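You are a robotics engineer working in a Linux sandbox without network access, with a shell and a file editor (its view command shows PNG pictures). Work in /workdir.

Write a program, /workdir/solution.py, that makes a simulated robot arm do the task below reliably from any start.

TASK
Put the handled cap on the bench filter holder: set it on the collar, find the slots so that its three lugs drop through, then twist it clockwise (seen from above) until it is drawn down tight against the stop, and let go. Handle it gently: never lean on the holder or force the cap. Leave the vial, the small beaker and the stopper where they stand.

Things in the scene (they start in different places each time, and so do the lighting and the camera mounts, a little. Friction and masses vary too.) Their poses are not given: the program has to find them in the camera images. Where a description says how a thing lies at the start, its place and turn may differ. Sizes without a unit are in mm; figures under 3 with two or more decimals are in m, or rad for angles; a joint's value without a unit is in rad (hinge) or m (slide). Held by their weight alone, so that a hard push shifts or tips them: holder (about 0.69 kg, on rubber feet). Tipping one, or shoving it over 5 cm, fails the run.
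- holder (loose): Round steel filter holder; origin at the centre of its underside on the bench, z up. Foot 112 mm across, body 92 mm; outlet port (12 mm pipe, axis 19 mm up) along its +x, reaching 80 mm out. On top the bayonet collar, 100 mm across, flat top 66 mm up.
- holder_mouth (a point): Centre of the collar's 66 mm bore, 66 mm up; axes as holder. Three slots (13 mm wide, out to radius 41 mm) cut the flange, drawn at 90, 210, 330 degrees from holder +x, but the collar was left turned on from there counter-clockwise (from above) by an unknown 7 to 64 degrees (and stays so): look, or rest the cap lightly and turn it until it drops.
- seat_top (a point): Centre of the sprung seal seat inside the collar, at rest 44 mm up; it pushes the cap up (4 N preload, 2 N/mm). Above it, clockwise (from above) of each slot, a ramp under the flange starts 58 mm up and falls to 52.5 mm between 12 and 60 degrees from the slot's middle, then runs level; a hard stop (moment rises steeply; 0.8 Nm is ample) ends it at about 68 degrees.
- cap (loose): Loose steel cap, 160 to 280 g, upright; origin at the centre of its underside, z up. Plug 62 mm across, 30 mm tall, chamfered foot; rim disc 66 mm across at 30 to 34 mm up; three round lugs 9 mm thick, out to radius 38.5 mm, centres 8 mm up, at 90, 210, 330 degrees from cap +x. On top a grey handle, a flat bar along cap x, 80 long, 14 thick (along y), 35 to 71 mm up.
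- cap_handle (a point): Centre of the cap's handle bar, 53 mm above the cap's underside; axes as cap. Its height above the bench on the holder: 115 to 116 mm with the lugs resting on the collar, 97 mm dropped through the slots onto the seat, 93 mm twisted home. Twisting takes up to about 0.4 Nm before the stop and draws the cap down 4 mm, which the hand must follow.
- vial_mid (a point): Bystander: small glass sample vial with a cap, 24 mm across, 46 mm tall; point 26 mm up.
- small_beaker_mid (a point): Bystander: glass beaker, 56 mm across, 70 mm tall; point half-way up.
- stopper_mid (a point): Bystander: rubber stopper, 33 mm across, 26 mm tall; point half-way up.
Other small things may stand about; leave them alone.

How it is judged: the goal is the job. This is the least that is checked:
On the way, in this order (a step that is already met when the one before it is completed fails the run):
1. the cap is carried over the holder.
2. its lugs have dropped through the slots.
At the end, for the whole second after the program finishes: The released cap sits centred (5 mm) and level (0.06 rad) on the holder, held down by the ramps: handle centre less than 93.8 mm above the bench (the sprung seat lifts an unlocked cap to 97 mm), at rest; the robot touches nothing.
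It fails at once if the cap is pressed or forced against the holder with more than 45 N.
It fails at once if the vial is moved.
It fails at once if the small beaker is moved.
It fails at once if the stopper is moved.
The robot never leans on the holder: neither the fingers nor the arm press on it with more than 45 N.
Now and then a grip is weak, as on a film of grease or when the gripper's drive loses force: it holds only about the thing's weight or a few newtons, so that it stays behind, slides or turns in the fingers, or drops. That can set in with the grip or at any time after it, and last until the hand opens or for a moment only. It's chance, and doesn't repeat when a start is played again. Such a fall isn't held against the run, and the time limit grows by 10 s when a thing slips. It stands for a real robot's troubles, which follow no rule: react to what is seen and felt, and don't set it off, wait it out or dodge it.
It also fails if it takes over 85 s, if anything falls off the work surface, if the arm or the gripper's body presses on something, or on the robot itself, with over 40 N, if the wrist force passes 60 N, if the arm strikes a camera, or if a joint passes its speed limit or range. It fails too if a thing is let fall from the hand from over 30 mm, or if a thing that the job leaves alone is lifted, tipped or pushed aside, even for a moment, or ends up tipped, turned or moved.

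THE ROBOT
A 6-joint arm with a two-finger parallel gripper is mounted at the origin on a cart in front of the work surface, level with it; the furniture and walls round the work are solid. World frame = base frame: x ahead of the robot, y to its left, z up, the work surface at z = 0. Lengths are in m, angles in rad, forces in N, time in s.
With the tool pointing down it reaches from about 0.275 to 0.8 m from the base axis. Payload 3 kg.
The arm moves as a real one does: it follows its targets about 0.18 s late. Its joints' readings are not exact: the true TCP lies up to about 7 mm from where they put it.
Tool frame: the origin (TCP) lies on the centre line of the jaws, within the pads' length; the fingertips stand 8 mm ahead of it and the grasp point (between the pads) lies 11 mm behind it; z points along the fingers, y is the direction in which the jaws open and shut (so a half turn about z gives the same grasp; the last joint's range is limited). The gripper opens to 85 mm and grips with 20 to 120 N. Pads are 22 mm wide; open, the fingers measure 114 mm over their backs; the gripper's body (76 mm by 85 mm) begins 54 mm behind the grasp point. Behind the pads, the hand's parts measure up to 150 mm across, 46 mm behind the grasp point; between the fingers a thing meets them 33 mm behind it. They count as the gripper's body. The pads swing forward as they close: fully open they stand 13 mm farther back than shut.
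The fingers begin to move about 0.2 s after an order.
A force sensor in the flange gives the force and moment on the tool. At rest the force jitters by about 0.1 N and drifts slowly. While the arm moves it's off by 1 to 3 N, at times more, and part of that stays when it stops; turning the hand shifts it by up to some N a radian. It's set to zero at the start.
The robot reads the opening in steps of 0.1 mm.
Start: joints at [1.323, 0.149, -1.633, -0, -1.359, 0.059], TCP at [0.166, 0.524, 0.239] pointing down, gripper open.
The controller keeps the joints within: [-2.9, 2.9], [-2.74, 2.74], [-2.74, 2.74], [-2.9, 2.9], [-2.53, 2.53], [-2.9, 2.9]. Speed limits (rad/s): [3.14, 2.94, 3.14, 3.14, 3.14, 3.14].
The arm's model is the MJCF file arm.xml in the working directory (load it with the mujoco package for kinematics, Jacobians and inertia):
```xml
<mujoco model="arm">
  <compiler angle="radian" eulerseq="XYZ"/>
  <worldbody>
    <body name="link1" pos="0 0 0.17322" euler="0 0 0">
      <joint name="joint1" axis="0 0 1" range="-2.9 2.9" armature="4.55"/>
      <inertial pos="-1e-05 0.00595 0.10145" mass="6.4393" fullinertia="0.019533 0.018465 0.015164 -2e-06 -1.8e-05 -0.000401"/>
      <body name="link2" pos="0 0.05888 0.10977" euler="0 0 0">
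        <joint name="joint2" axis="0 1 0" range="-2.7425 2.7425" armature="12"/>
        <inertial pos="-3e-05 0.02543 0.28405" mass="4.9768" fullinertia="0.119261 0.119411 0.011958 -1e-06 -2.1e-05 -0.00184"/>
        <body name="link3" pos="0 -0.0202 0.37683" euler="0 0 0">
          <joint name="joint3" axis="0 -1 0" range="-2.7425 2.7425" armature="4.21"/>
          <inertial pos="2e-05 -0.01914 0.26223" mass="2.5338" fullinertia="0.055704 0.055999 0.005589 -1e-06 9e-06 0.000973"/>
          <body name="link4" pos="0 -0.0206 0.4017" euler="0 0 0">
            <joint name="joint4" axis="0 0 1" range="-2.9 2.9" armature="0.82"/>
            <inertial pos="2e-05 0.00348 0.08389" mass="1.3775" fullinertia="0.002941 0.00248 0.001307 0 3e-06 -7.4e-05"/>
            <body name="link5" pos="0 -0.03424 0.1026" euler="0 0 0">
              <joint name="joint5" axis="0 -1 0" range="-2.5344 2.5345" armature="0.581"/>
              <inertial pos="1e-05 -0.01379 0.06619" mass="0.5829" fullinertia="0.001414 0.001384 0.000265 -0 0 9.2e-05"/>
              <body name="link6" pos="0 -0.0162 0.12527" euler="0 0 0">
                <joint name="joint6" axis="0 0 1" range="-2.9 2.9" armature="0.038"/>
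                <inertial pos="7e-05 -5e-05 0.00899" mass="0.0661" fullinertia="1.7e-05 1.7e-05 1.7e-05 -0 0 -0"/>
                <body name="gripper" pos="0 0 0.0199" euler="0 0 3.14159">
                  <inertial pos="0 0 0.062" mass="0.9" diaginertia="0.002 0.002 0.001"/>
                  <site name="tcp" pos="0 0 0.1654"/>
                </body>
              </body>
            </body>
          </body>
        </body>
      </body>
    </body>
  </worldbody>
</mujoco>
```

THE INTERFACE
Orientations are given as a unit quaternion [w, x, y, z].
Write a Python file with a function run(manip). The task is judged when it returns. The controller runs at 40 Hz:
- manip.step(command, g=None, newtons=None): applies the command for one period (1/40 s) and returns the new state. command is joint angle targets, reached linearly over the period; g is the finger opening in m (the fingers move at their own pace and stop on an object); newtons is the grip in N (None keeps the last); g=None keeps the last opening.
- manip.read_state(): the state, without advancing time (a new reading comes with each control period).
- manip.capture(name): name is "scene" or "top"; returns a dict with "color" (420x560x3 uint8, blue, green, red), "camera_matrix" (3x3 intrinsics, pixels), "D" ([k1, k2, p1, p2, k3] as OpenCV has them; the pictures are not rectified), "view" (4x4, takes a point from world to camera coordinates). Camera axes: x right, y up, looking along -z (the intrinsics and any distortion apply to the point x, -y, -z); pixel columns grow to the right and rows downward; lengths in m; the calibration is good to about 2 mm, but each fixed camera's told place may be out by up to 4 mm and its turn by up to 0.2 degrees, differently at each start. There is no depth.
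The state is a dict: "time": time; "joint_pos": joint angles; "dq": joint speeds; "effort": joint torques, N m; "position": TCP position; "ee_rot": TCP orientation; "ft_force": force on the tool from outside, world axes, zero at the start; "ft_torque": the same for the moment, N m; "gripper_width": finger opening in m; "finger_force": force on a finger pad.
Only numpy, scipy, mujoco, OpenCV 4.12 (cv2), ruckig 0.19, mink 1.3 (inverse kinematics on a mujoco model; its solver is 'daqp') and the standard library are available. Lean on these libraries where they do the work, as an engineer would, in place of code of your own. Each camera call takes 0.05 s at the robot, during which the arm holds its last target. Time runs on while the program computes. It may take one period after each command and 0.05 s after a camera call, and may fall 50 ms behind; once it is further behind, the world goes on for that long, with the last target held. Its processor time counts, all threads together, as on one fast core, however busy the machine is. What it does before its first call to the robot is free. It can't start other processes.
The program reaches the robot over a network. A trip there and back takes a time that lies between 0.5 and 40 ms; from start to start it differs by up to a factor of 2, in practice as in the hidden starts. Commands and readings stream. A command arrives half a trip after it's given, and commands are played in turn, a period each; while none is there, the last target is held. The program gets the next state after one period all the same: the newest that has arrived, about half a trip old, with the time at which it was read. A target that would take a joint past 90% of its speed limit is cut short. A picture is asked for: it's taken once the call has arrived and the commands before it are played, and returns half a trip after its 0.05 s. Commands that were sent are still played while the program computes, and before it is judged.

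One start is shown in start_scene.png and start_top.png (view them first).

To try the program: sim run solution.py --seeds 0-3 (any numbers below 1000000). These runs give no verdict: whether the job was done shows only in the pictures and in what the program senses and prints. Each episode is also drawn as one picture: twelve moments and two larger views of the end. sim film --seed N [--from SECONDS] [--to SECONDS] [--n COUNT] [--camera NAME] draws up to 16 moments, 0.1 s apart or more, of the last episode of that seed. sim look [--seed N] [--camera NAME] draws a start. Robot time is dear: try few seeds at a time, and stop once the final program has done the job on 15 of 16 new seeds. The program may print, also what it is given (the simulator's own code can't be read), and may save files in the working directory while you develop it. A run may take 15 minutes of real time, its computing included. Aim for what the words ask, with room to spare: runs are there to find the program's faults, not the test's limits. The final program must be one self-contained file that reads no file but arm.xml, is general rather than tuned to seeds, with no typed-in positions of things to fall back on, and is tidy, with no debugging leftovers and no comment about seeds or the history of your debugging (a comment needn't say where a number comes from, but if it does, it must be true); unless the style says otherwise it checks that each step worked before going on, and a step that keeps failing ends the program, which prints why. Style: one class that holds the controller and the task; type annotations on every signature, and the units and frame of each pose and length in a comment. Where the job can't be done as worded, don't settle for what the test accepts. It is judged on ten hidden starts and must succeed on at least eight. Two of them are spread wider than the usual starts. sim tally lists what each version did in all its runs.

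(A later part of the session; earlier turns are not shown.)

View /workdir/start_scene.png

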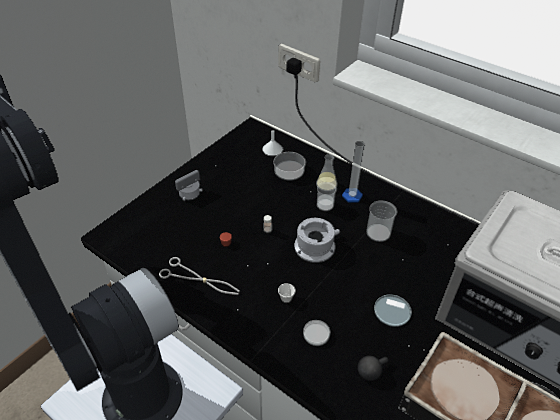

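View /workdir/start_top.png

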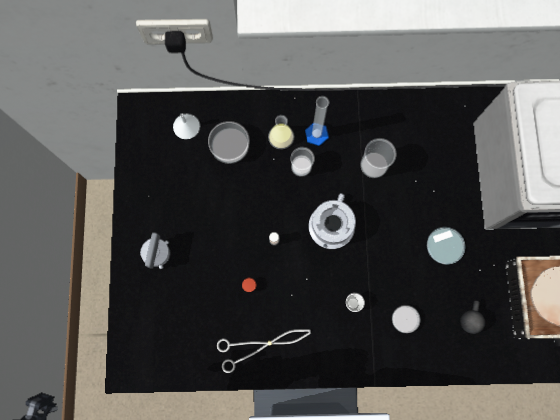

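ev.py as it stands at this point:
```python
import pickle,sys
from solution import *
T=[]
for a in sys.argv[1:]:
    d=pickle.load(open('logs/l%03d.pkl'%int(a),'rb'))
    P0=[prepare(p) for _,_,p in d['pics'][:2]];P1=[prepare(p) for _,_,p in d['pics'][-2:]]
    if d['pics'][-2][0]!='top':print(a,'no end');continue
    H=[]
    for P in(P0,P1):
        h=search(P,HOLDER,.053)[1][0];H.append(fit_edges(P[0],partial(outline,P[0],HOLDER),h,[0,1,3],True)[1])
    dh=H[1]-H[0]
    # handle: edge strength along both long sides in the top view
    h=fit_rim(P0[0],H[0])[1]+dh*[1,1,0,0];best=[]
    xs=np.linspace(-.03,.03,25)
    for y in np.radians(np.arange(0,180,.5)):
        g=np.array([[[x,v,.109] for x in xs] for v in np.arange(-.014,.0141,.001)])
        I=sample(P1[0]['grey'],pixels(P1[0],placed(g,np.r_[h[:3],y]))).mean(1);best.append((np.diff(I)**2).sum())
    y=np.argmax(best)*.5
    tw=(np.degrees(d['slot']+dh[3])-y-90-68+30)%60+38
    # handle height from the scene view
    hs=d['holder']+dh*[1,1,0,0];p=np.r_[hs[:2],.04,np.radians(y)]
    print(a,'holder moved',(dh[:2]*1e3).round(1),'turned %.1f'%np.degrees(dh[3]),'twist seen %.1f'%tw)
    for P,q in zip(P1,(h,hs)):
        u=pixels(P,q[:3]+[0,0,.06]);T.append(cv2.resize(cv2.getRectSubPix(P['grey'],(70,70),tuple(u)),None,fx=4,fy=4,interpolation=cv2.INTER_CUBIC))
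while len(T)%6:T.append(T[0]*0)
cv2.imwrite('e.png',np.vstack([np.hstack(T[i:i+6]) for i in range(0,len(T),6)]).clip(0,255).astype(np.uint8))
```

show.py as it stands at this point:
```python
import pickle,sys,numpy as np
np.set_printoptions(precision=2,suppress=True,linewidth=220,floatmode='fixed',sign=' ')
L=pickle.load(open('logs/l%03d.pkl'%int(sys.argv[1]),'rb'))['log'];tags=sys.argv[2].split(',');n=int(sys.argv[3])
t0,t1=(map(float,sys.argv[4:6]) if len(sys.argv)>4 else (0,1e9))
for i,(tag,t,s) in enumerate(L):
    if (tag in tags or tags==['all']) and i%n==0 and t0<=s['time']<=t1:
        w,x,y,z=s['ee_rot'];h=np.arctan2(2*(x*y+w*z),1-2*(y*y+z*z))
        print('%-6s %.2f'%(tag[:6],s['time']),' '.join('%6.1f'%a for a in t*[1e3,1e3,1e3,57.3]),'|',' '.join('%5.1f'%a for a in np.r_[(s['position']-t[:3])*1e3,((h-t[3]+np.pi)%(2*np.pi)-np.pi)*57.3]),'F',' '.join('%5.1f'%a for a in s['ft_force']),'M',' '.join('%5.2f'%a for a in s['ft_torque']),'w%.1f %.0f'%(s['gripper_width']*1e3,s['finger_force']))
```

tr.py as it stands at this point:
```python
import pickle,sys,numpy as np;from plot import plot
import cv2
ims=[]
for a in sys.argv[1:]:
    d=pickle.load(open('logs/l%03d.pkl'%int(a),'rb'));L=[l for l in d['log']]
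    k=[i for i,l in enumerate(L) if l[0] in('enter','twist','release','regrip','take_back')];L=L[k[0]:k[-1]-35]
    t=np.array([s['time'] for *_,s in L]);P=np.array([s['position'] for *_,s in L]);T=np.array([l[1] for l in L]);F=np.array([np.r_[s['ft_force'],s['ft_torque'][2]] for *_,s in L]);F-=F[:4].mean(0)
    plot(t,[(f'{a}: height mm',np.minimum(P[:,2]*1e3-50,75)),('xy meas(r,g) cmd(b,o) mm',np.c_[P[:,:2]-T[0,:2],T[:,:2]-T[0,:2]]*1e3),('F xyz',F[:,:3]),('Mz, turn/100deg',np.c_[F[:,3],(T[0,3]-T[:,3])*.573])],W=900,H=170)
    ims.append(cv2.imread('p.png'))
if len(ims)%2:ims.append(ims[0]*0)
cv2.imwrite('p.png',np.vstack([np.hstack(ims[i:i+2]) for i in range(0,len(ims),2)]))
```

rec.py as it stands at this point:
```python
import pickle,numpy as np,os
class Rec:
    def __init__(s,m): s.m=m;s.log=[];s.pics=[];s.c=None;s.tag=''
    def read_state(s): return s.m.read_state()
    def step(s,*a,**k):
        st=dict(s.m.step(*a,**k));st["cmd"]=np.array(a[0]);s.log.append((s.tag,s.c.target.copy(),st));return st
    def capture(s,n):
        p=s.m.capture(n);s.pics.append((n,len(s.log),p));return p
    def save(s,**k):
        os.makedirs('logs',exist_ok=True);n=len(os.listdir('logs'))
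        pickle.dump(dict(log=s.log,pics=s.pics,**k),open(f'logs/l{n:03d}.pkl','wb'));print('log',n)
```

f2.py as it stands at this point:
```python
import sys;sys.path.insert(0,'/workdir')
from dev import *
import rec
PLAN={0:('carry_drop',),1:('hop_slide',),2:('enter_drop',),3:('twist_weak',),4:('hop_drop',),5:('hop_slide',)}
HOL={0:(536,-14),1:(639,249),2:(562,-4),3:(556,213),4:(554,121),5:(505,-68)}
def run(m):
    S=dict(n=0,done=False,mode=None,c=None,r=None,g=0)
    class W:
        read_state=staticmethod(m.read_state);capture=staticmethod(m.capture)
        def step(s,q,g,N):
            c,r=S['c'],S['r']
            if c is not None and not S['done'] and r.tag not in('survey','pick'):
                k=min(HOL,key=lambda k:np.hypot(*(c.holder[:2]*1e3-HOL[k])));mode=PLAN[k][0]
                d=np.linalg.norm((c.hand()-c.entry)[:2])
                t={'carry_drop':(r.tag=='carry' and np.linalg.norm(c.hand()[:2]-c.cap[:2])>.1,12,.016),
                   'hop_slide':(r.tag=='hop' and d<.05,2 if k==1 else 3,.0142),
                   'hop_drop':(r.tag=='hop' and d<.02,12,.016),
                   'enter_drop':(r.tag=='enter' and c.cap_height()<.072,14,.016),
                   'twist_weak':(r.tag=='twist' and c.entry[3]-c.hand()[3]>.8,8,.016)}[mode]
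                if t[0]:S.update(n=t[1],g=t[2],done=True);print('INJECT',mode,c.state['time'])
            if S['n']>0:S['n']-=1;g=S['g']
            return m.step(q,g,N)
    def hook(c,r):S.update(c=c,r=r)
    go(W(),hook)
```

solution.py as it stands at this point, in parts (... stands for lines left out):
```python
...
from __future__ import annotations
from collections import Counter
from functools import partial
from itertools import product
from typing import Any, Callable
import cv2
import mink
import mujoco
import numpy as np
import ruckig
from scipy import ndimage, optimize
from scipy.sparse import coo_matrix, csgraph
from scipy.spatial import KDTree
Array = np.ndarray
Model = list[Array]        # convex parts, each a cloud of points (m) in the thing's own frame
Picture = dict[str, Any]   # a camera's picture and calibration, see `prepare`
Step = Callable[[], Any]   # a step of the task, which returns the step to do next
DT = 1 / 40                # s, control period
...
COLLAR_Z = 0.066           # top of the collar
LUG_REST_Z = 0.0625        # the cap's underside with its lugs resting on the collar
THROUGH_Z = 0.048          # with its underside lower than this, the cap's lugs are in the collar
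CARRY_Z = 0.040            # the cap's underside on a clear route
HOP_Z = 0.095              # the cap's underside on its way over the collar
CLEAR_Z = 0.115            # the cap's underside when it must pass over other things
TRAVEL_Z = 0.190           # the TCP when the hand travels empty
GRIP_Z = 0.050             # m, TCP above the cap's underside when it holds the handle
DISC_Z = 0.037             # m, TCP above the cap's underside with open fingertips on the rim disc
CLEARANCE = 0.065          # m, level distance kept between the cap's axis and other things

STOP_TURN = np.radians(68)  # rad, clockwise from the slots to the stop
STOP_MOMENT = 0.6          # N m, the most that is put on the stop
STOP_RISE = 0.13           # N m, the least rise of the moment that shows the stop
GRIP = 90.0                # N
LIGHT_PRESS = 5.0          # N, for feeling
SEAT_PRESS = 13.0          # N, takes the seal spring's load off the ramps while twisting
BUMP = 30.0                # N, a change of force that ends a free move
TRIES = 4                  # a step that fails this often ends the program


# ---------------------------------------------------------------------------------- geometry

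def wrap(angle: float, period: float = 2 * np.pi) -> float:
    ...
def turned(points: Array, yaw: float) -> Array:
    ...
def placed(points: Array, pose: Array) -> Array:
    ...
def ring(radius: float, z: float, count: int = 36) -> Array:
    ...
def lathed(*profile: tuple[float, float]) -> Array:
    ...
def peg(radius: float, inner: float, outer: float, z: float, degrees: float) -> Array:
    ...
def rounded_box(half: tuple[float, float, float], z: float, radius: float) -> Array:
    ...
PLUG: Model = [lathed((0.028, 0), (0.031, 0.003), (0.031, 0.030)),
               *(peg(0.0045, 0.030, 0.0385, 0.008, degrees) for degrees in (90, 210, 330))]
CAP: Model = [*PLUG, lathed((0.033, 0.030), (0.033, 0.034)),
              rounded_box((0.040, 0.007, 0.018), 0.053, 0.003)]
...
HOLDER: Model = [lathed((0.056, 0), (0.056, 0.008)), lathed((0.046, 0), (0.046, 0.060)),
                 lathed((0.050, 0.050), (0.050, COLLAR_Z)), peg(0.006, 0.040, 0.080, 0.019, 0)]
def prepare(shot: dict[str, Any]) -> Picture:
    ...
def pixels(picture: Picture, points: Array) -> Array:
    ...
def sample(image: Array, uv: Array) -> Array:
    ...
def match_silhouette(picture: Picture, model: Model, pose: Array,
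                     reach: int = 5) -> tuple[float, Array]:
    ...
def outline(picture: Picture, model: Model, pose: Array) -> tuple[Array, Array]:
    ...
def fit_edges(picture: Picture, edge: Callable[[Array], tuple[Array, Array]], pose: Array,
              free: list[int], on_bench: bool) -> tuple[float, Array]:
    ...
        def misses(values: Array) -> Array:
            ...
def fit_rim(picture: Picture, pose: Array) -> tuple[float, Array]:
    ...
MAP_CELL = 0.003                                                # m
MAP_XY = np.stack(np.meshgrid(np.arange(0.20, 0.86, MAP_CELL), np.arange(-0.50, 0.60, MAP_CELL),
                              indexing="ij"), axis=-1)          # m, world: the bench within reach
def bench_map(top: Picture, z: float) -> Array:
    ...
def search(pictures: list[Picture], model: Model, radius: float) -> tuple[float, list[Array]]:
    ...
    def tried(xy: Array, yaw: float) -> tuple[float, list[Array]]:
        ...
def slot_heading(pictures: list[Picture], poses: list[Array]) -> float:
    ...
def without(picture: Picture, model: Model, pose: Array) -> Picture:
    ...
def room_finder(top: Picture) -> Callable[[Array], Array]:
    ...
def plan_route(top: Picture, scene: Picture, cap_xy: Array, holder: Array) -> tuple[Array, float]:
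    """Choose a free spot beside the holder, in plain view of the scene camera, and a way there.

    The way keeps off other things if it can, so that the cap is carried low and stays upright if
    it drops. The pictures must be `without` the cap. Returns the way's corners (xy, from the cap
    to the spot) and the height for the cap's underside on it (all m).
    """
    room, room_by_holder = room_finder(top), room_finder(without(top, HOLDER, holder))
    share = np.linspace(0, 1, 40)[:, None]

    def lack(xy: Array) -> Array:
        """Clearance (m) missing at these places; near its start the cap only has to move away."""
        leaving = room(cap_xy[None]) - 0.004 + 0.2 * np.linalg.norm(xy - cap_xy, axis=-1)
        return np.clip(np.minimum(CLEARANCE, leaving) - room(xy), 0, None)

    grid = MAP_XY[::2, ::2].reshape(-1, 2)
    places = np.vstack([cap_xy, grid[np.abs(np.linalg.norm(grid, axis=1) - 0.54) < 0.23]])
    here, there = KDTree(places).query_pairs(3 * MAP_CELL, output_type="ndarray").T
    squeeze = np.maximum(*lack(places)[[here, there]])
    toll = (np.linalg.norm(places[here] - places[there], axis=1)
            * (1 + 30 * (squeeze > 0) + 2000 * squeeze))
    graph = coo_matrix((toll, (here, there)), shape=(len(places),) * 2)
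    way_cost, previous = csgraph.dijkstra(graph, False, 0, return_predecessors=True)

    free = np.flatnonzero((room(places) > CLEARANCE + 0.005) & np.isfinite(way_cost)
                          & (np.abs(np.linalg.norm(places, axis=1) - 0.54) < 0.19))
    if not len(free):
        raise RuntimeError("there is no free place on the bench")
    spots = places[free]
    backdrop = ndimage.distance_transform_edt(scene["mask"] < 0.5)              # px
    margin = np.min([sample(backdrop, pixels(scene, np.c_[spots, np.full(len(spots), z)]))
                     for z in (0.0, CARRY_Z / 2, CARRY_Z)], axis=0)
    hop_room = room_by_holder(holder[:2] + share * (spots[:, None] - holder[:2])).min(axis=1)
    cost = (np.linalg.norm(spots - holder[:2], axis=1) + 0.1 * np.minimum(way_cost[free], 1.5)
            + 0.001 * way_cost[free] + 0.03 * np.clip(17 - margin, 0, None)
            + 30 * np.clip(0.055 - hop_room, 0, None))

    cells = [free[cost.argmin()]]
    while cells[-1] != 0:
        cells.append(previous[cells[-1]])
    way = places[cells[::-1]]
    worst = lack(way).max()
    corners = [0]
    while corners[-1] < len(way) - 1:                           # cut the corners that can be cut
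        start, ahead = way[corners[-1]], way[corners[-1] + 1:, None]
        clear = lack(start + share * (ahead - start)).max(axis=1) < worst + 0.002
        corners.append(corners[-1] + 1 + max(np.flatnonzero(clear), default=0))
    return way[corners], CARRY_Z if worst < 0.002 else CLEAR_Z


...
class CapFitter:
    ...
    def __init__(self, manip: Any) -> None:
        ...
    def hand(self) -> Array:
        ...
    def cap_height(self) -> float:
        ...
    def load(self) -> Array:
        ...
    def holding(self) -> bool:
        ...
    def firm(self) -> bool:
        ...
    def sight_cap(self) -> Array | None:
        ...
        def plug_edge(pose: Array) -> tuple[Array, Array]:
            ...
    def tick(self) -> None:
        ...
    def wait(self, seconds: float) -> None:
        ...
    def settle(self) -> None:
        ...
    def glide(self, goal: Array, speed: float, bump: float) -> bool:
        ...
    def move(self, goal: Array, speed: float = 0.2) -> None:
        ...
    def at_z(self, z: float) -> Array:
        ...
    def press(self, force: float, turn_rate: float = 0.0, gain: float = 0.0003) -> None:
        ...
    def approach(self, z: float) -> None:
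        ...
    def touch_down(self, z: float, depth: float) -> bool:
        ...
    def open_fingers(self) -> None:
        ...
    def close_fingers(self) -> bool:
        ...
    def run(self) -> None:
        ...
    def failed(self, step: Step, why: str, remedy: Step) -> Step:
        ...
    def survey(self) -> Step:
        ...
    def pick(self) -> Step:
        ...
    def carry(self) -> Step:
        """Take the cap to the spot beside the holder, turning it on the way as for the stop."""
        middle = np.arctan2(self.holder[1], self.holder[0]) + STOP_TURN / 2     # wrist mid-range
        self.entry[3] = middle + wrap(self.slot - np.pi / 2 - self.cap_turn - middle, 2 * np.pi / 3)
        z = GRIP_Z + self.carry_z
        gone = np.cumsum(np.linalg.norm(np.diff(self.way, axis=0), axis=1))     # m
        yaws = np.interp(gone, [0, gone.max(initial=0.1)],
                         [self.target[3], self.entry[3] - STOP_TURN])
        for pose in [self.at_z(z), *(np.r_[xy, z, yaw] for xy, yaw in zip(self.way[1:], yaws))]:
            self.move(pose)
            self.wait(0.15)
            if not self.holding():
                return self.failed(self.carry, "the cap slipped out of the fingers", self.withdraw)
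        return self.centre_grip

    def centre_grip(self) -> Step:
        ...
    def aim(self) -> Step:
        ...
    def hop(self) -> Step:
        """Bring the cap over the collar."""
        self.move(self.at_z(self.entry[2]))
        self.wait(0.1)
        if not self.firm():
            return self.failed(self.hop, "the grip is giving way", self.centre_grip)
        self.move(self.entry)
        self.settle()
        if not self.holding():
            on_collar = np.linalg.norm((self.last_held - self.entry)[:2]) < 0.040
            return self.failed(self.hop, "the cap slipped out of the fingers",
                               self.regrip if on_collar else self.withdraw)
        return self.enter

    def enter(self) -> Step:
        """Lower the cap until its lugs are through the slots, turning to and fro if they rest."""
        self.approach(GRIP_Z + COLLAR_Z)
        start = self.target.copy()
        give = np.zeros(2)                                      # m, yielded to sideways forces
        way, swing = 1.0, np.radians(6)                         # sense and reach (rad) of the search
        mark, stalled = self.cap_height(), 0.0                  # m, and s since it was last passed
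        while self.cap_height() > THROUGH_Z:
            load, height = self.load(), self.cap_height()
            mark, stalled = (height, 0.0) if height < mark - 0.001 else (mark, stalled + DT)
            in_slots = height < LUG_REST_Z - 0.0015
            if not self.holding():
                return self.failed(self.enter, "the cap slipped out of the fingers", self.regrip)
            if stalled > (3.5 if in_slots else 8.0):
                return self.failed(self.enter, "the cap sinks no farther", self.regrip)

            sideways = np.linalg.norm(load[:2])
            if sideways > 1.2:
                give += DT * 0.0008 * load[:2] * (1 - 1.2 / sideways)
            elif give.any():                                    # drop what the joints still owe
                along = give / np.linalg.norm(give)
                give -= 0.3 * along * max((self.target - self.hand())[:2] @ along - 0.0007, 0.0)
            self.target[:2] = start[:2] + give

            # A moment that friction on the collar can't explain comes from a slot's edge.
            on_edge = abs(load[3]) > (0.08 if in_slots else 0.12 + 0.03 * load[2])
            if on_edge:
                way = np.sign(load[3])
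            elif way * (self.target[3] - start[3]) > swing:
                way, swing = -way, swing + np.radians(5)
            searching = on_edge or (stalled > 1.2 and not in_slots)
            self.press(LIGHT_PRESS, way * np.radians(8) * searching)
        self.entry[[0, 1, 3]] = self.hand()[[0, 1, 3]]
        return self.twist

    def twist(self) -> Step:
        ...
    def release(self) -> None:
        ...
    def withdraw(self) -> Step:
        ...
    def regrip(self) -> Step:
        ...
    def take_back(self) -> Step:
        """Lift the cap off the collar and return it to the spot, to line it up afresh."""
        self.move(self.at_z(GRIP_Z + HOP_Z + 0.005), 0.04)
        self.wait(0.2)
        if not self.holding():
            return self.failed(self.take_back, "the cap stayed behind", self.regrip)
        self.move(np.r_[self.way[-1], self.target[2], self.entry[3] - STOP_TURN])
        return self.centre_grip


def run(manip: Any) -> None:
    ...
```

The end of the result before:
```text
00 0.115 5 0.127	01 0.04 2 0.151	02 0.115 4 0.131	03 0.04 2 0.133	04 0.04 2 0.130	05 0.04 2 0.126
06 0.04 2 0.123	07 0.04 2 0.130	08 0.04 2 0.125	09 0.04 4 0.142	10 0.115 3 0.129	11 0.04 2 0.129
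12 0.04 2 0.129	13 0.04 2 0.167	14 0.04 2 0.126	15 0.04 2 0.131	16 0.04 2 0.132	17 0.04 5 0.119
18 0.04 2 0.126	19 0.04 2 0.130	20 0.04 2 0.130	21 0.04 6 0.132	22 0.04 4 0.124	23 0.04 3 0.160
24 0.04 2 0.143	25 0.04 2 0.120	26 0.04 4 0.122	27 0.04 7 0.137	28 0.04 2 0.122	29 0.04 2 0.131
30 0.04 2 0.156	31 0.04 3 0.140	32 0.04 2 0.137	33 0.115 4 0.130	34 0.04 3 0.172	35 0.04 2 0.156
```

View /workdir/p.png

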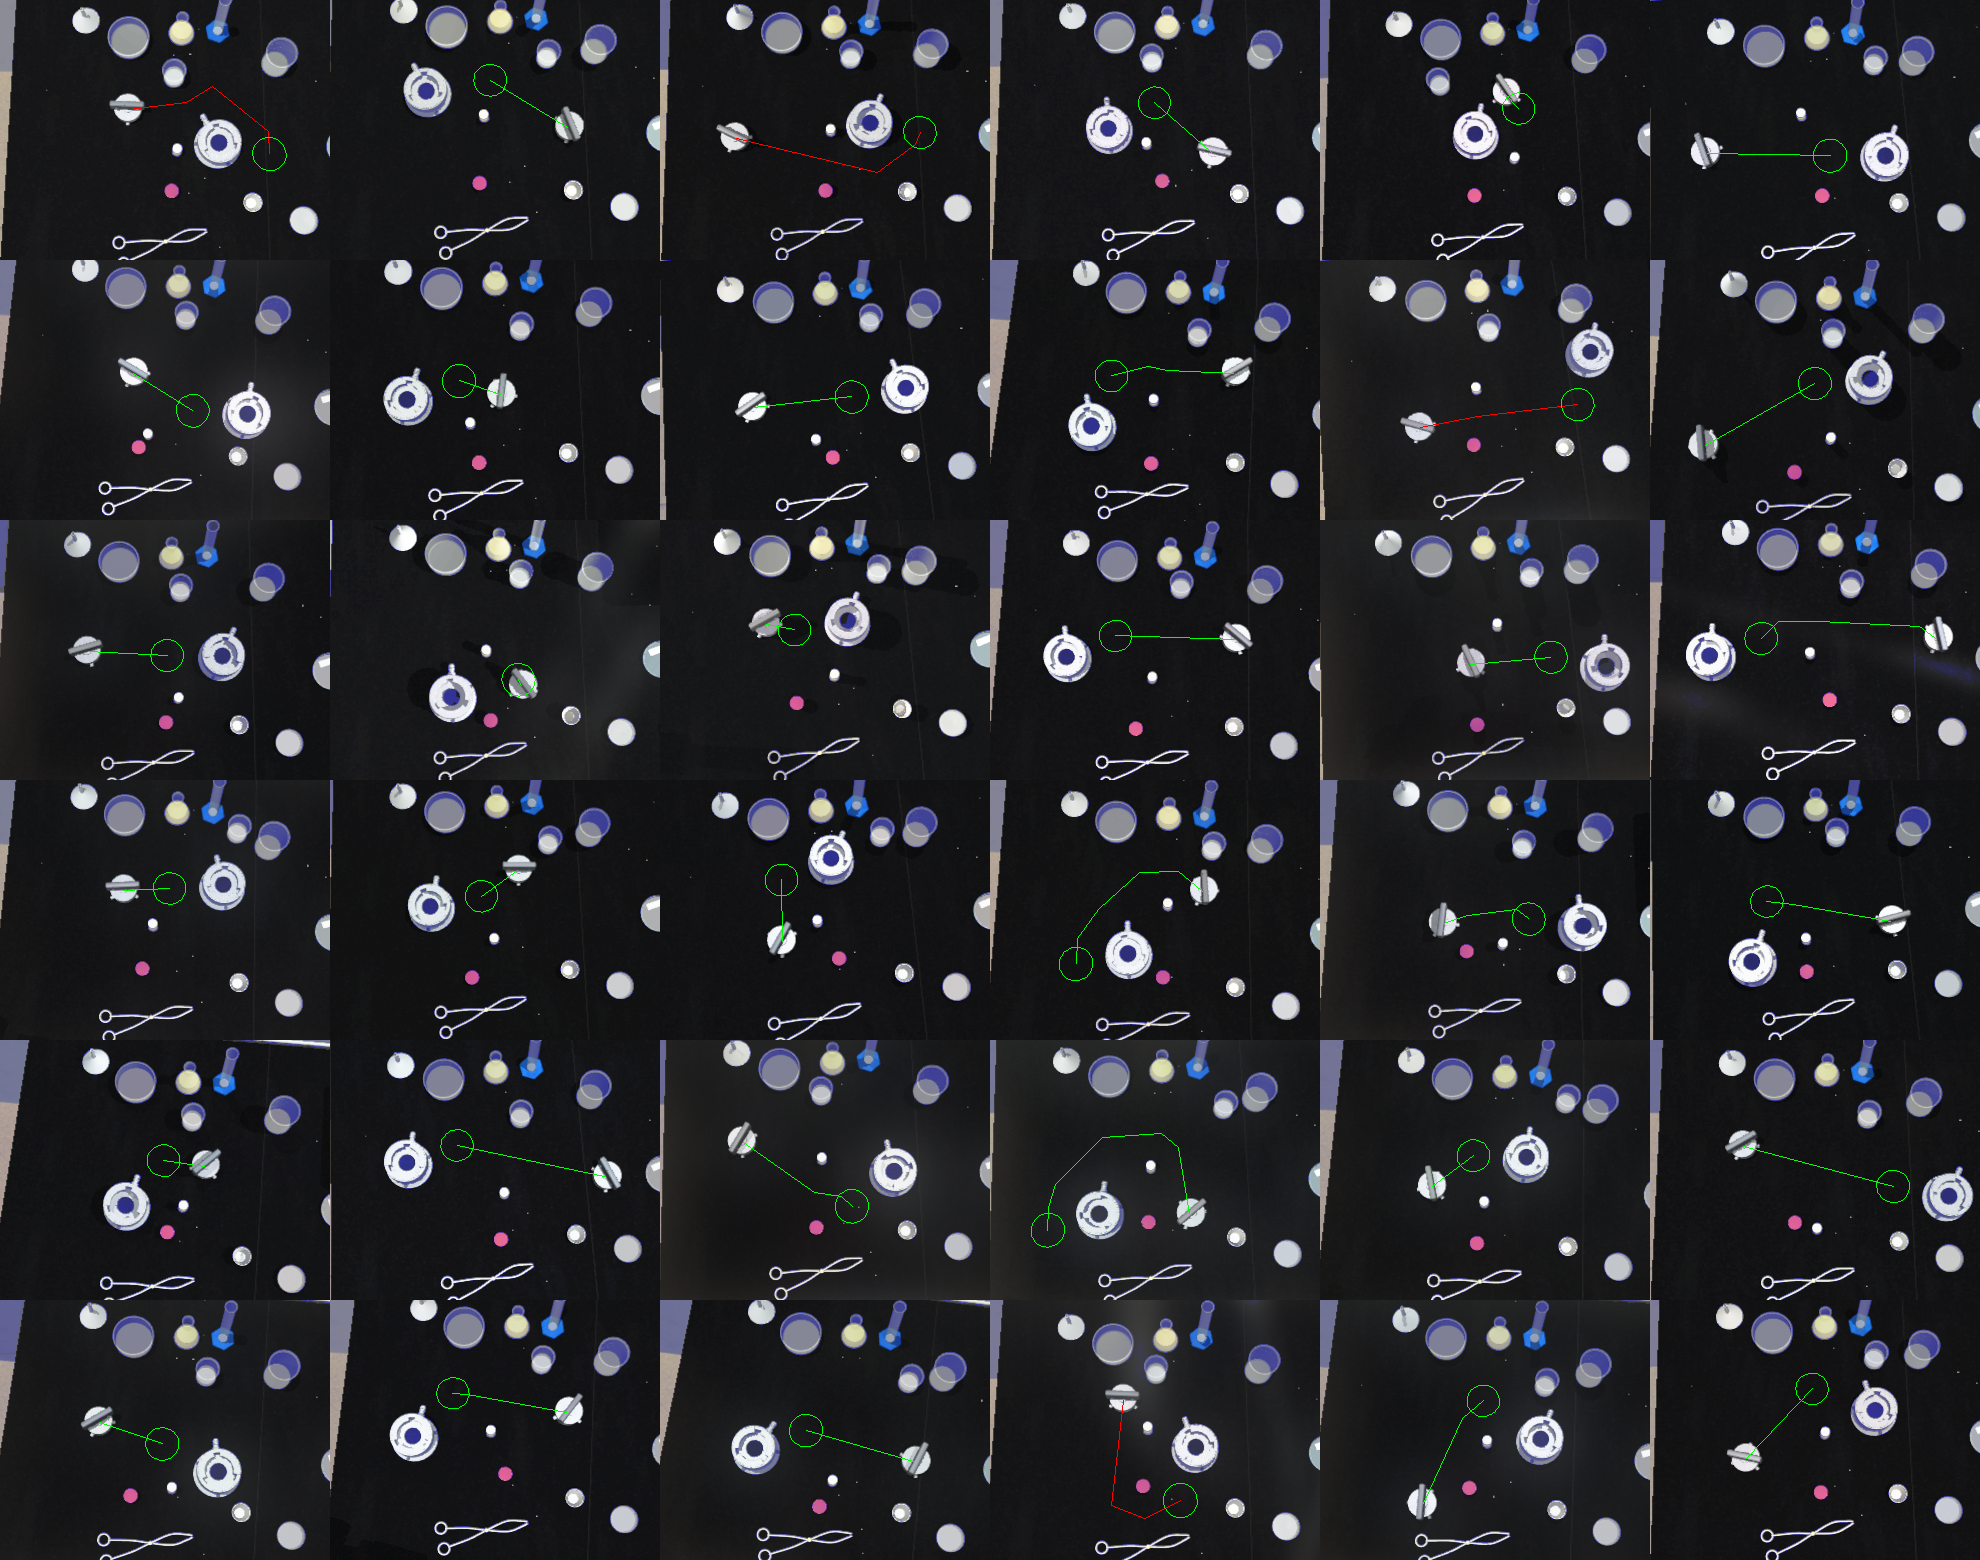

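```bash
cd /workdir; python - <<'E'
s=open('solution.py').read()
s=s.replace('''0.1 * np.minimum(way_cost[free], 1.5)
            + 0.001 * way_cost[free] + 0.03''','''0.1 * np.minimum(way_cost[free], 1.0)
            + 0.01 * way_cost[free] + 0.03''').replace("CARRY_Z if worst < 0.002","CARRY_Z if worst < 0.005")
open('solution.py','w').write(s)
s=open('f2.py').read()
s=s.replace("PLAN={0:('carry_drop',),1:('hop_slide',),2:('enter_drop',),3:('twist_weak',),4:('hop_drop',),5:('hop_slide',)}","PLAN={k:('carry_drop',) for k in range(6)};PLAN[4]=('none',)")
s=s.replace("t={'carry_drop'","t={'none':(False,),'carry_drop'")
s=s.replace("    def hook(c,r):S.update(c=c,r=r)","""    def hook(c,r):
        S.update(c=c,r=r)
        if r.tag=='hop' and not S['done']:S['done']=True;c.entry[0]+=.008;print('INJECT 8 mm aim error')""")
open('f2.py','w').write(s)
E
python t3.py | awk '{print $1,$(NF-4),$(NF-3),$(NF-2)}' | paste - - - - - -; sim run f2.py --seeds 1,4,5 | grep -v drawn; python ev.py 20 21 22
```

```text
00 0.115 5 0.127	01 0.04 2 0.151	02 0.115 3 0.129	03 0.04 2 0.133	04 0.04 2 0.130	05 0.04 2 0.126
06 0.04 2 0.123	07 0.04 2 0.130	08 0.04 2 0.125	09 0.04 4 0.142	10 0.115 3 0.127	11 0.04 2 0.129
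12 0.04 2 0.129	13 0.04 2 0.167	14 0.04 2 0.126	15 0.04 2 0.131	16 0.04 2 0.132	17 0.04 5 0.119
18 0.04 2 0.126	19 0.04 2 0.130	20 0.04 2 0.130	21 0.04 6 0.132	22 0.04 4 0.124	23 0.04 3 0.160
24 0.04 2 0.143	25 0.04 2 0.120	26 0.04 4 0.122	27 0.04 5 0.155	28 0.04 2 0.122	29 0.04 2 0.131
30 0.04 2 0.156	31 0.04 3 0.140	32 0.04 2 0.137	33 0.115 4 0.130	34 0.04 3 0.172	35 0.04 2 0.156
seed 1: stopped at 16.41 s: the program stopped with an error, or used up its computing time (16.41 s, 3.42 s of it while the program computed)
  peaks (forces smoothed over 0.04 s; joint_speed as a share of its limit): {'wrist_N': 11.45, 'joint_speed': 0.36}
  printed:
    Traceback (most recent call last):
      File "/workdir/f2.py", line 26, in run
        go(W(),hook)
        ~~^^^^^^^^^^
      File "/workdir/dev.py", line 12, in go
        step=step()
      File "/workdir/solution.py", line 555, in survey
        return self.failed(self.survey, "no upright cap is seen on the bench", self.survey)
               ~~~~~~~~~~~^^^^^^^^^^^^^^^^^^^^^^^^^^^^^^^^^^^^^^^^^^^^^^^^^^^^^^^^^^^^^^^^^
      File "/workdir/solution.py", line 547, in failed
        raise RuntimeError(f"{step.__name__} failed {TRIES} times ({why})")
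    RuntimeError: survey failed 4 times (no upright cap is seen on the bench)
    INJECT carry_drop 9.2
    9.8 s, carry: the cap slipped out of the fingers.
    13.7 s, survey: no upright cap is seen on the bench.
    13.7 s, survey: no upright cap is seen on the bench.
    13.7 s, survey: no upright cap is seen on the bench.
    13.7 s, survey: no upright cap is seen on the bench.
    log 20
seed 4: stopped at 18.06 s: the program stopped with an error, or used up its computing time (18.06 s, 5.12 s of it while the program computed)
  peaks (forces smoothed over 0.04 s; joint_speed as a share of its limit): {'wrist_N': 11.01, 'joint_speed': 0.35}
  printed:
    Traceback (most recent call last):
      File "/workdir/f2.py", line 26, in run
        go(W(),hook)
        ~~^^^^^^^^^^
      File "/workdir/dev.py", line 12, in go
        step=step()
      File "/workdir/solution.py", line 555, in survey
        return self.failed(self.survey, "no upright cap is seen on the bench", self.survey)
               ~~~~~~~~~~~^^^^^^^^^^^^^^^^^^^^^^^^^^^^^^^^^^^^^^^^^^^^^^^^^^^^^^^^^^^^^^^^^
      File "/workdir/solution.py", line 547, in failed
        raise RuntimeError(f"{step.__name__} failed {TRIES} times ({why})")
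    RuntimeError: survey failed 4 times (no upright cap is seen on the bench)
    INJECT carry_drop 9.1333
    10.3 s, carry: the cap slipped out of the fingers.
    14.0 s, survey: no upright cap is seen on the bench.
    14.0 s, survey: no upright cap is seen on the bench.
    14.0 s, survey: no upright cap is seen on the bench.
    14.0 s, survey: no upright cap is seen on the bench.
    log 21
seed 5: ran (47.46 s, 0.97 s of it while the program computed)
  peaks (forces smoothed over 0.04 s; joint_speed as a share of its limit): {'wrist_N': 29.7, 'joint_speed': 0.47}
  printed:
    INJECT 8 mm aim error
    Stop felt at 41.8 s: 0.30 N m after 68.0 degrees; by the hand's height, the handle's centre is 93.3 mm up.
    Done at 43.9 s.
    survey@0.0 pick@0.0 carry@6.9 centre_grip@8.7 aim@18.8 hop@20.1 enter@22.5 twist@35.7 release@41.8 carry_z 0.04
    log 22
3 run
20 holder moved [ 0. -0.] turned -0.0 twist seen 82.0
21 holder moved [-0. -0.] turned -0.0 twist seen 79.0
22 holder moved [ 2.5 -1.9] turned 0.1 twist seen 68.1
```

```bash
cd /workdir; python - <<'E'
import pickle,cv2,numpy as np
R=[]
for k in (20,21):
    d=pickle.load(open(f'/workdir/logs/l0{k}.pkl','rb'))
    R.append(np.hstack([cv2.resize(p['color'][120:300,160:420],None,fx=3,fy=3,interpolation=cv2.INTER_CUBIC) for _,_,p in d['pics'][-2:]]))
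cv2.imwrite('/workdir/q.png',np.vstack(R))
E
python show.py 20 all 1 9.15 9.9; sim film --seed 1 --from 9.1 --to 10.2 --n 12; python tr.py 22
```

View /workdir/q.png

View /workdir/p.png

```text
carry  9.15  625.1   32.9   90.0   24.5 | -23.7 -40.7   2.3  -1.6 F  -3.8  -0.9  -1.4 M -0.02  0.02  0.00 w12.3 88
carry  9.18  628.3   37.9   90.0   24.6 | -23.6 -40.6   2.3  -1.6 F  -3.5  -0.7  -2.1 M -0.00  0.02  0.01 w12.3 88
carry  9.20  631.5   42.9   90.0   24.8 | -23.6 -40.6   2.3  -1.6 F  -3.2  -0.7  -1.3 M  0.01  0.02 -0.02 w12.3 88
carry  9.22  634.7   47.9   90.0   25.0 | -23.6 -40.6   2.3  -1.6 F  -2.6  -0.9  -1.8 M  0.00  0.02  0.00 w12.3 88
carry  9.25  637.9   52.9   90.0   25.2 | -23.6 -40.6   2.4  -1.6 F  -3.2  -0.7  -1.5 M  0.01  0.03 -0.00 w12.3 88
carry  9.28  641.1   57.9   90.0   25.4 | -23.6 -40.6   2.4  -1.6 F  -4.0  -0.5  -1.9 M  0.00  0.03 -0.00 w12.3 88
carry  9.30  644.3   62.9   90.0   25.6 | -23.6 -40.5   2.4  -1.6 F  -3.2  -0.4  -2.0 M  0.01  0.02 -0.00 w12.3 88
carry  9.32  647.4   67.8   90.0   25.8 | -23.5 -40.4   2.4  -1.6 F  -4.3  -1.1  -1.9 M -0.00  0.02  0.00 w12.3 88
carry  9.35  650.4   72.5   90.0   26.0 | -23.4 -40.1   2.4  -1.6 F  -4.4  -1.9  -2.0 M  0.01  0.01  0.01 w12.3 88
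carry  9.38  653.3   77.0   90.0   26.1 | -23.0 -39.6   2.5  -1.6 F  -4.7  -2.2  -2.3 M -0.00  0.01 -0.01 w12.3 88
carry  9.40  656.0   81.2   90.0   26.3 | -22.5 -38.8   2.5  -1.5 F  -4.3  -0.6  -3.1 M  0.00  0.02 -0.01 w12.3 88
carry  9.43  658.4   85.0   90.0   26.4 | -21.7 -37.6   2.5  -1.5 F  -4.0  -0.5  -2.3 M -0.00  0.03 -0.01 w12.3 88
carry  9.45  660.5   88.3   90.0   26.6 | -20.7 -35.9   2.5  -1.4 F  -4.6  -0.2  -0.5 M -0.00  0.04 -0.00 w14.8 0
carry  9.47  662.4   91.2   90.0   26.7 | -19.3 -33.9   2.6  -1.3 F  -4.3  -1.0  -0.3 M  0.01  0.03 -0.01 w15.9 0
carry  9.50  664.0   93.7   90.0   26.8 | -17.8 -31.5   2.7  -1.3 F  -3.9  -0.8  -0.7 M  0.01  0.01 -0.03 w16.0 0
carry  9.53  665.2   95.7   90.0   26.8 | -16.0 -28.9   2.7  -1.2 F  -4.3  -0.7  -0.4 M  0.02  0.01  0.01 w16.0 0
carry  9.55  666.3   97.3   90.0   26.9 | -14.2 -26.0   2.8  -1.0 F  -3.0   0.1   0.5 M  0.01  0.00 -0.01 w16.0 0
carry  9.57  667.0   98.4   90.0   26.9 | -12.2 -22.9   2.8  -0.9 F  -3.2   0.6   1.2 M  0.02 -0.01 -0.01 w16.0 0
carry  9.60  667.5   99.2   90.0   27.0 | -10.3 -19.7   2.7  -0.8 F  -3.7   0.1   0.6 M  0.02  0.01 -0.00 w16.0 0
carry  9.62  667.8   99.7   90.0   27.0 |  -8.3 -16.6   2.6  -0.7 F  -3.5  -1.2   0.8 M  0.04 -0.00 -0.02 w16.0 0
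carry  9.65  667.9   99.9   90.0   27.0 |  -6.5 -13.6   2.5  -0.5 F  -3.0  -1.1   0.0 M  0.03 -0.01 -0.00 w16.0 0
carry  9.68  668.0  100.0   90.0   27.0 |  -4.9 -10.8   2.4  -0.4 F  -2.7  -0.5  -0.3 M  0.05 -0.01 -0.01 w16.0 0
carry  9.70  668.0  100.0   90.0   27.0 |  -3.5  -8.4   2.2  -0.3 F  -2.8  -0.6   0.6 M  0.05 -0.03  0.00 w16.0 0
carry  9.72  668.0  100.0   90.0   27.0 |  -2.4  -6.4   1.9  -0.3 F  -2.9  -1.0  -0.1 M  0.05 -0.01  0.00 w16.0 0
carry  9.75  668.0  100.0   90.0   27.0 |  -1.6  -4.7   1.7  -0.2 F  -3.4  -0.5   0.7 M  0.03 -0.00 -0.00 w13.6 0
carry  9.78  668.0  100.0   90.0   27.0 |  -1.1  -3.4   1.4  -0.1 F  -3.8  -0.8   0.5 M  0.03 -0.01 -0.00 w10.1 0
carry  9.80  668.0  100.0   90.0   27.0 |  -0.7  -2.5   1.1  -0.1 F  -3.7  -1.1   0.8 M  0.03  0.01 -0.01 w6.4 0
carry  9.82  668.0  100.0   90.0   27.0 |  -0.5  -1.8   0.9  -0.1 F  -3.4  -0.7   0.2 M  0.00  0.01 -0.00 w2.8 0
carry  9.85  668.0  100.0   90.0   27.0 |  -0.4  -1.4   0.7  -0.1 F  -3.7  -1.0   0.2 M -0.00  0.01 -0.01 w0.5 0
withdr 9.88  668.0  100.0   90.0   27.0 |  -0.4  -1.1   0.5  -0.0 F  -3.6  -0.9   0.1 M  0.01  0.03 -0.01 w0.1 0
withdr 9.90  668.0  100.0   90.0   27.0 |  -0.3  -0.9   0.4  -0.0 F  -3.8  -1.1  -0.1 M -0.00  0.04  0.01 w0.0 0
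picture: /workdir/pics/part_1_1.png
```

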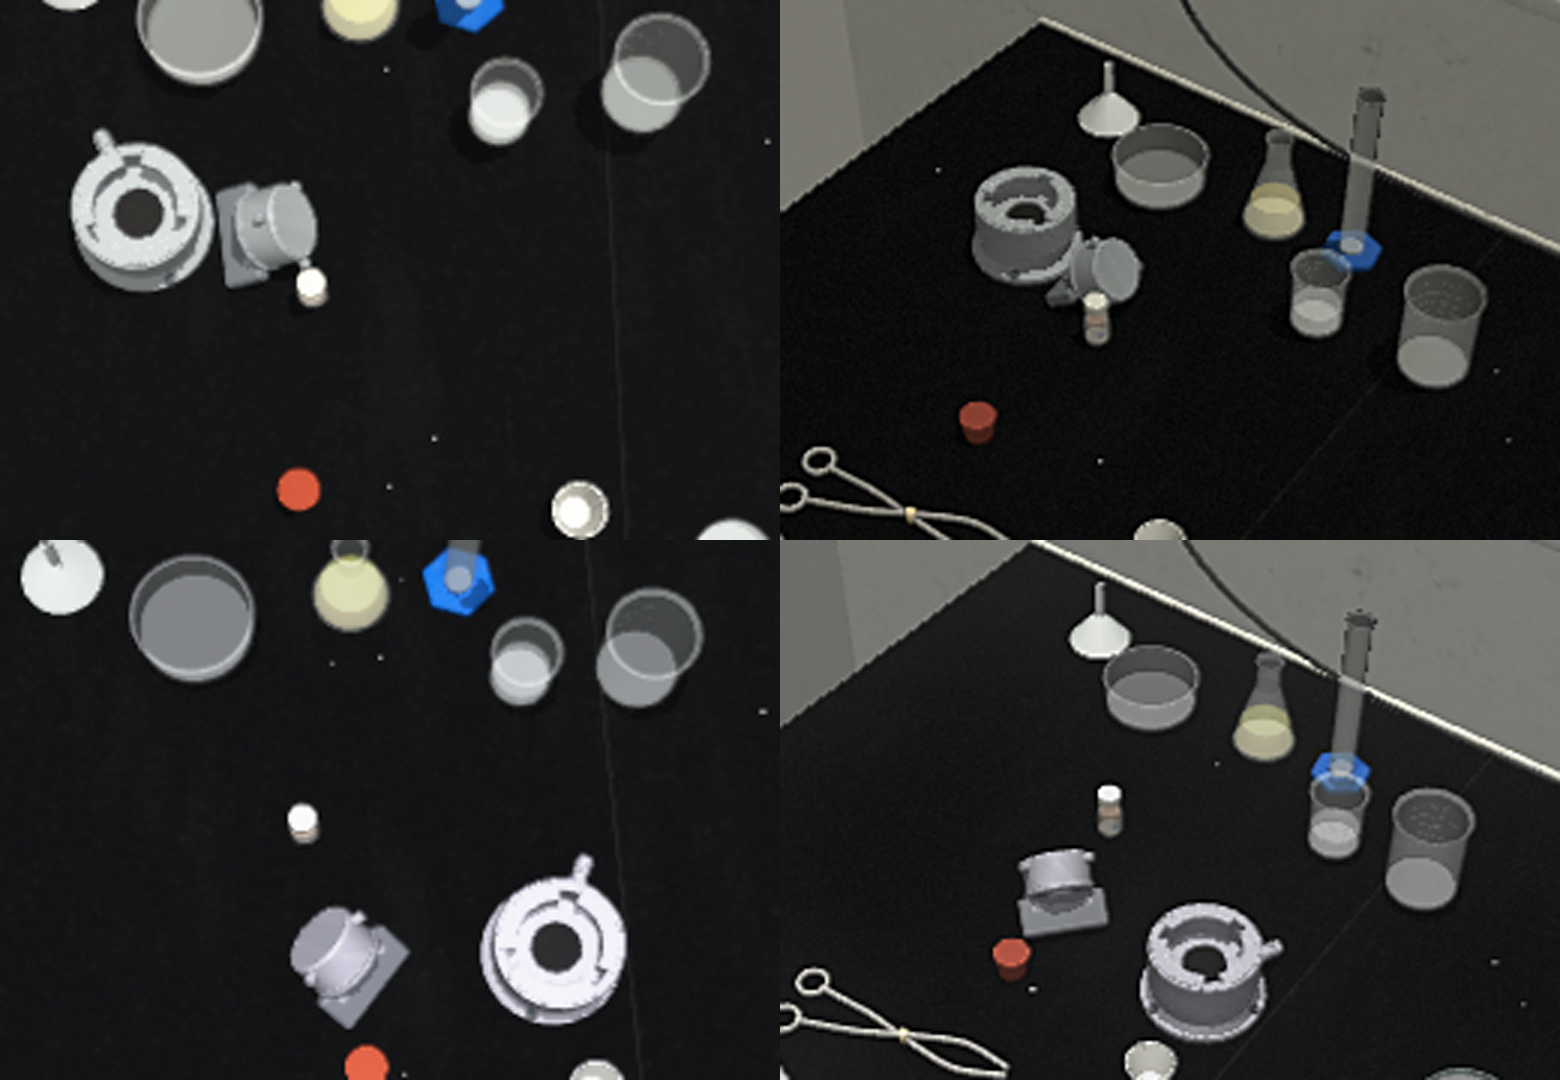

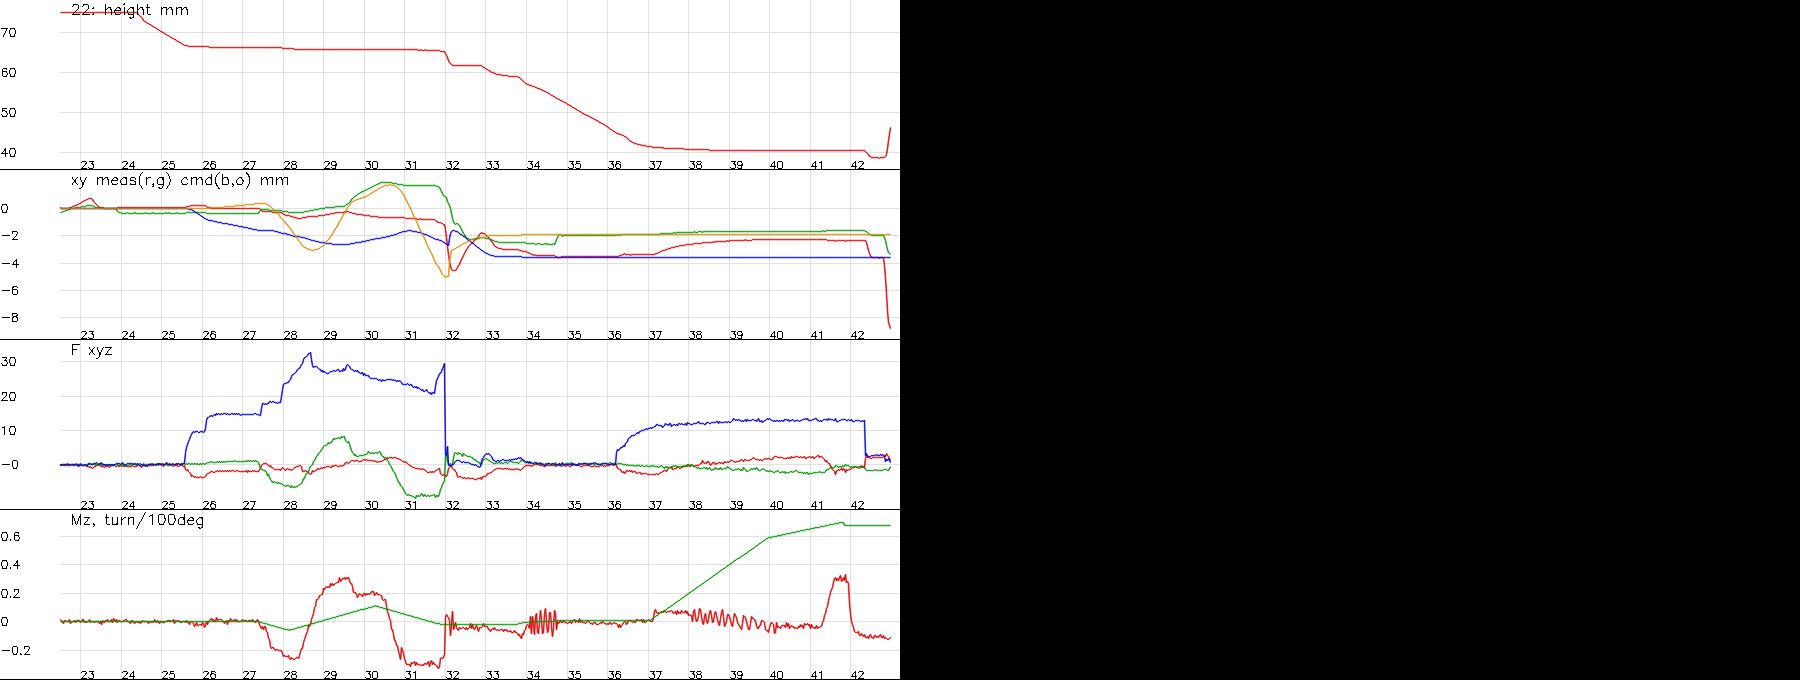

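```bash
cd /workdir; python - <<'E'
s=open('solution.py').read()
def rep(a,b):
    global s
    assert s.count(a)==1,a
    s=s.replace(a,b)
rep('''            self.move(pose)
            self.wait(0.15)''','''            self.move(pose, 0.1)            # slowly, as a cap that drops at speed tips over
            self.wait(0.15)''')
rep('''        self.move(self.entry)
''','''        self.move(self.entry, 0.1)
''')
rep("self.entry[3] - STOP_TURN])\n        return self.centre_grip","self.entry[3] - STOP_TURN], 0.1)\n        return self.centre_grip")
rep('''            if stalled > (3.5 if in_slots else 8.0):
''','''            if stalled > (3.5 if in_slots else 8.0) or load[2] > ENTRY_LIMIT:
''')
rep("BUMP = 30.0 ","ENTRY_LIMIT = 22.0         # N, a force on the collar that ends the search for the slots\nBUMP = 30.0 ")
open('solution.py','w').write(s)
E
cat > f3.py <<'E'
import sys,os;sys.path.insert(0,'/workdir')
from solution import *
from rec import Rec
def run(m):
    S=dict(i=-1);c=None;mode=open('/workdir/mode').read().strip()
    class W:
        read_state=staticmethod(m.read_state);capture=staticmethod(m.capture)
        def step(s,q,g,N):
            if r.tag=='carry' and S['i']<0 and np.linalg.norm(c.hand()[:2]-c.cap[:2])>.03:S['i']=0
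            if 0<=S['i']<40 and r.tag=='carry':
                if mode=='drop' and S['i']<12:g=.016
                if mode=='slide' and S['i']%6<3:g=.0142
                S['i']+=1
            return m.step(q,g,N)
    r=Rec(W());c=CapFitter(r);r.c=c
    for n in('survey','pick','carry'):r.tag=n;nx=getattr(c,n)()
    r.tag='x'
    if nx.__name__=='withdraw':
        p=c.last_held;c.withdraw();print(mode,c.carry_z,'UPRIGHT' if c.survey().__name__=='pick' else 'TIPPED',(c.cap-p)[:2].round(3))
E
echo slide > mode; sim run f3.py --seeds 1,5,8 | grep -v 'drawn\|peaks\|printed'; echo drop > mode; sim run f3.py --seeds 1,5,8 | grep -v 'drawn\|peaks\|printed'
```

```text
seed 1: ran (17.17 s, 2.46 s of it while the program computed)
    10.6 s, carry: the cap slipped out of the fingers.
    slide 0.04 UPRIGHT [-0.039 -0.052]
seed 5: ran (10.81 s, 1.69 s of it while the program computed)
seed 8: ran (18.01 s, 2.96 s of it while the program computed)
    11.3 s, carry: the cap slipped out of the fingers.
    slide 0.04 UPRIGHT [0.002 0.059]
3 run
seed 1: ran (15.62 s, 2.92 s of it while the program computed)
    8.6 s, carry: the cap slipped out of the fingers.
    drop 0.04 UPRIGHT [-0.001  0.008]
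seed 5: ran (10.96 s, 1.84 s of it while the program computed)
seed 8: ran (17.58 s, 2.53 s of it while the program computed)
    11.4 s, carry: the cap slipped out of the fingers.
    15.2 s, survey: no upright cap is seen on the bench.
    drop 0.04 TIPPED [-0.003  0.089]
3 run
```

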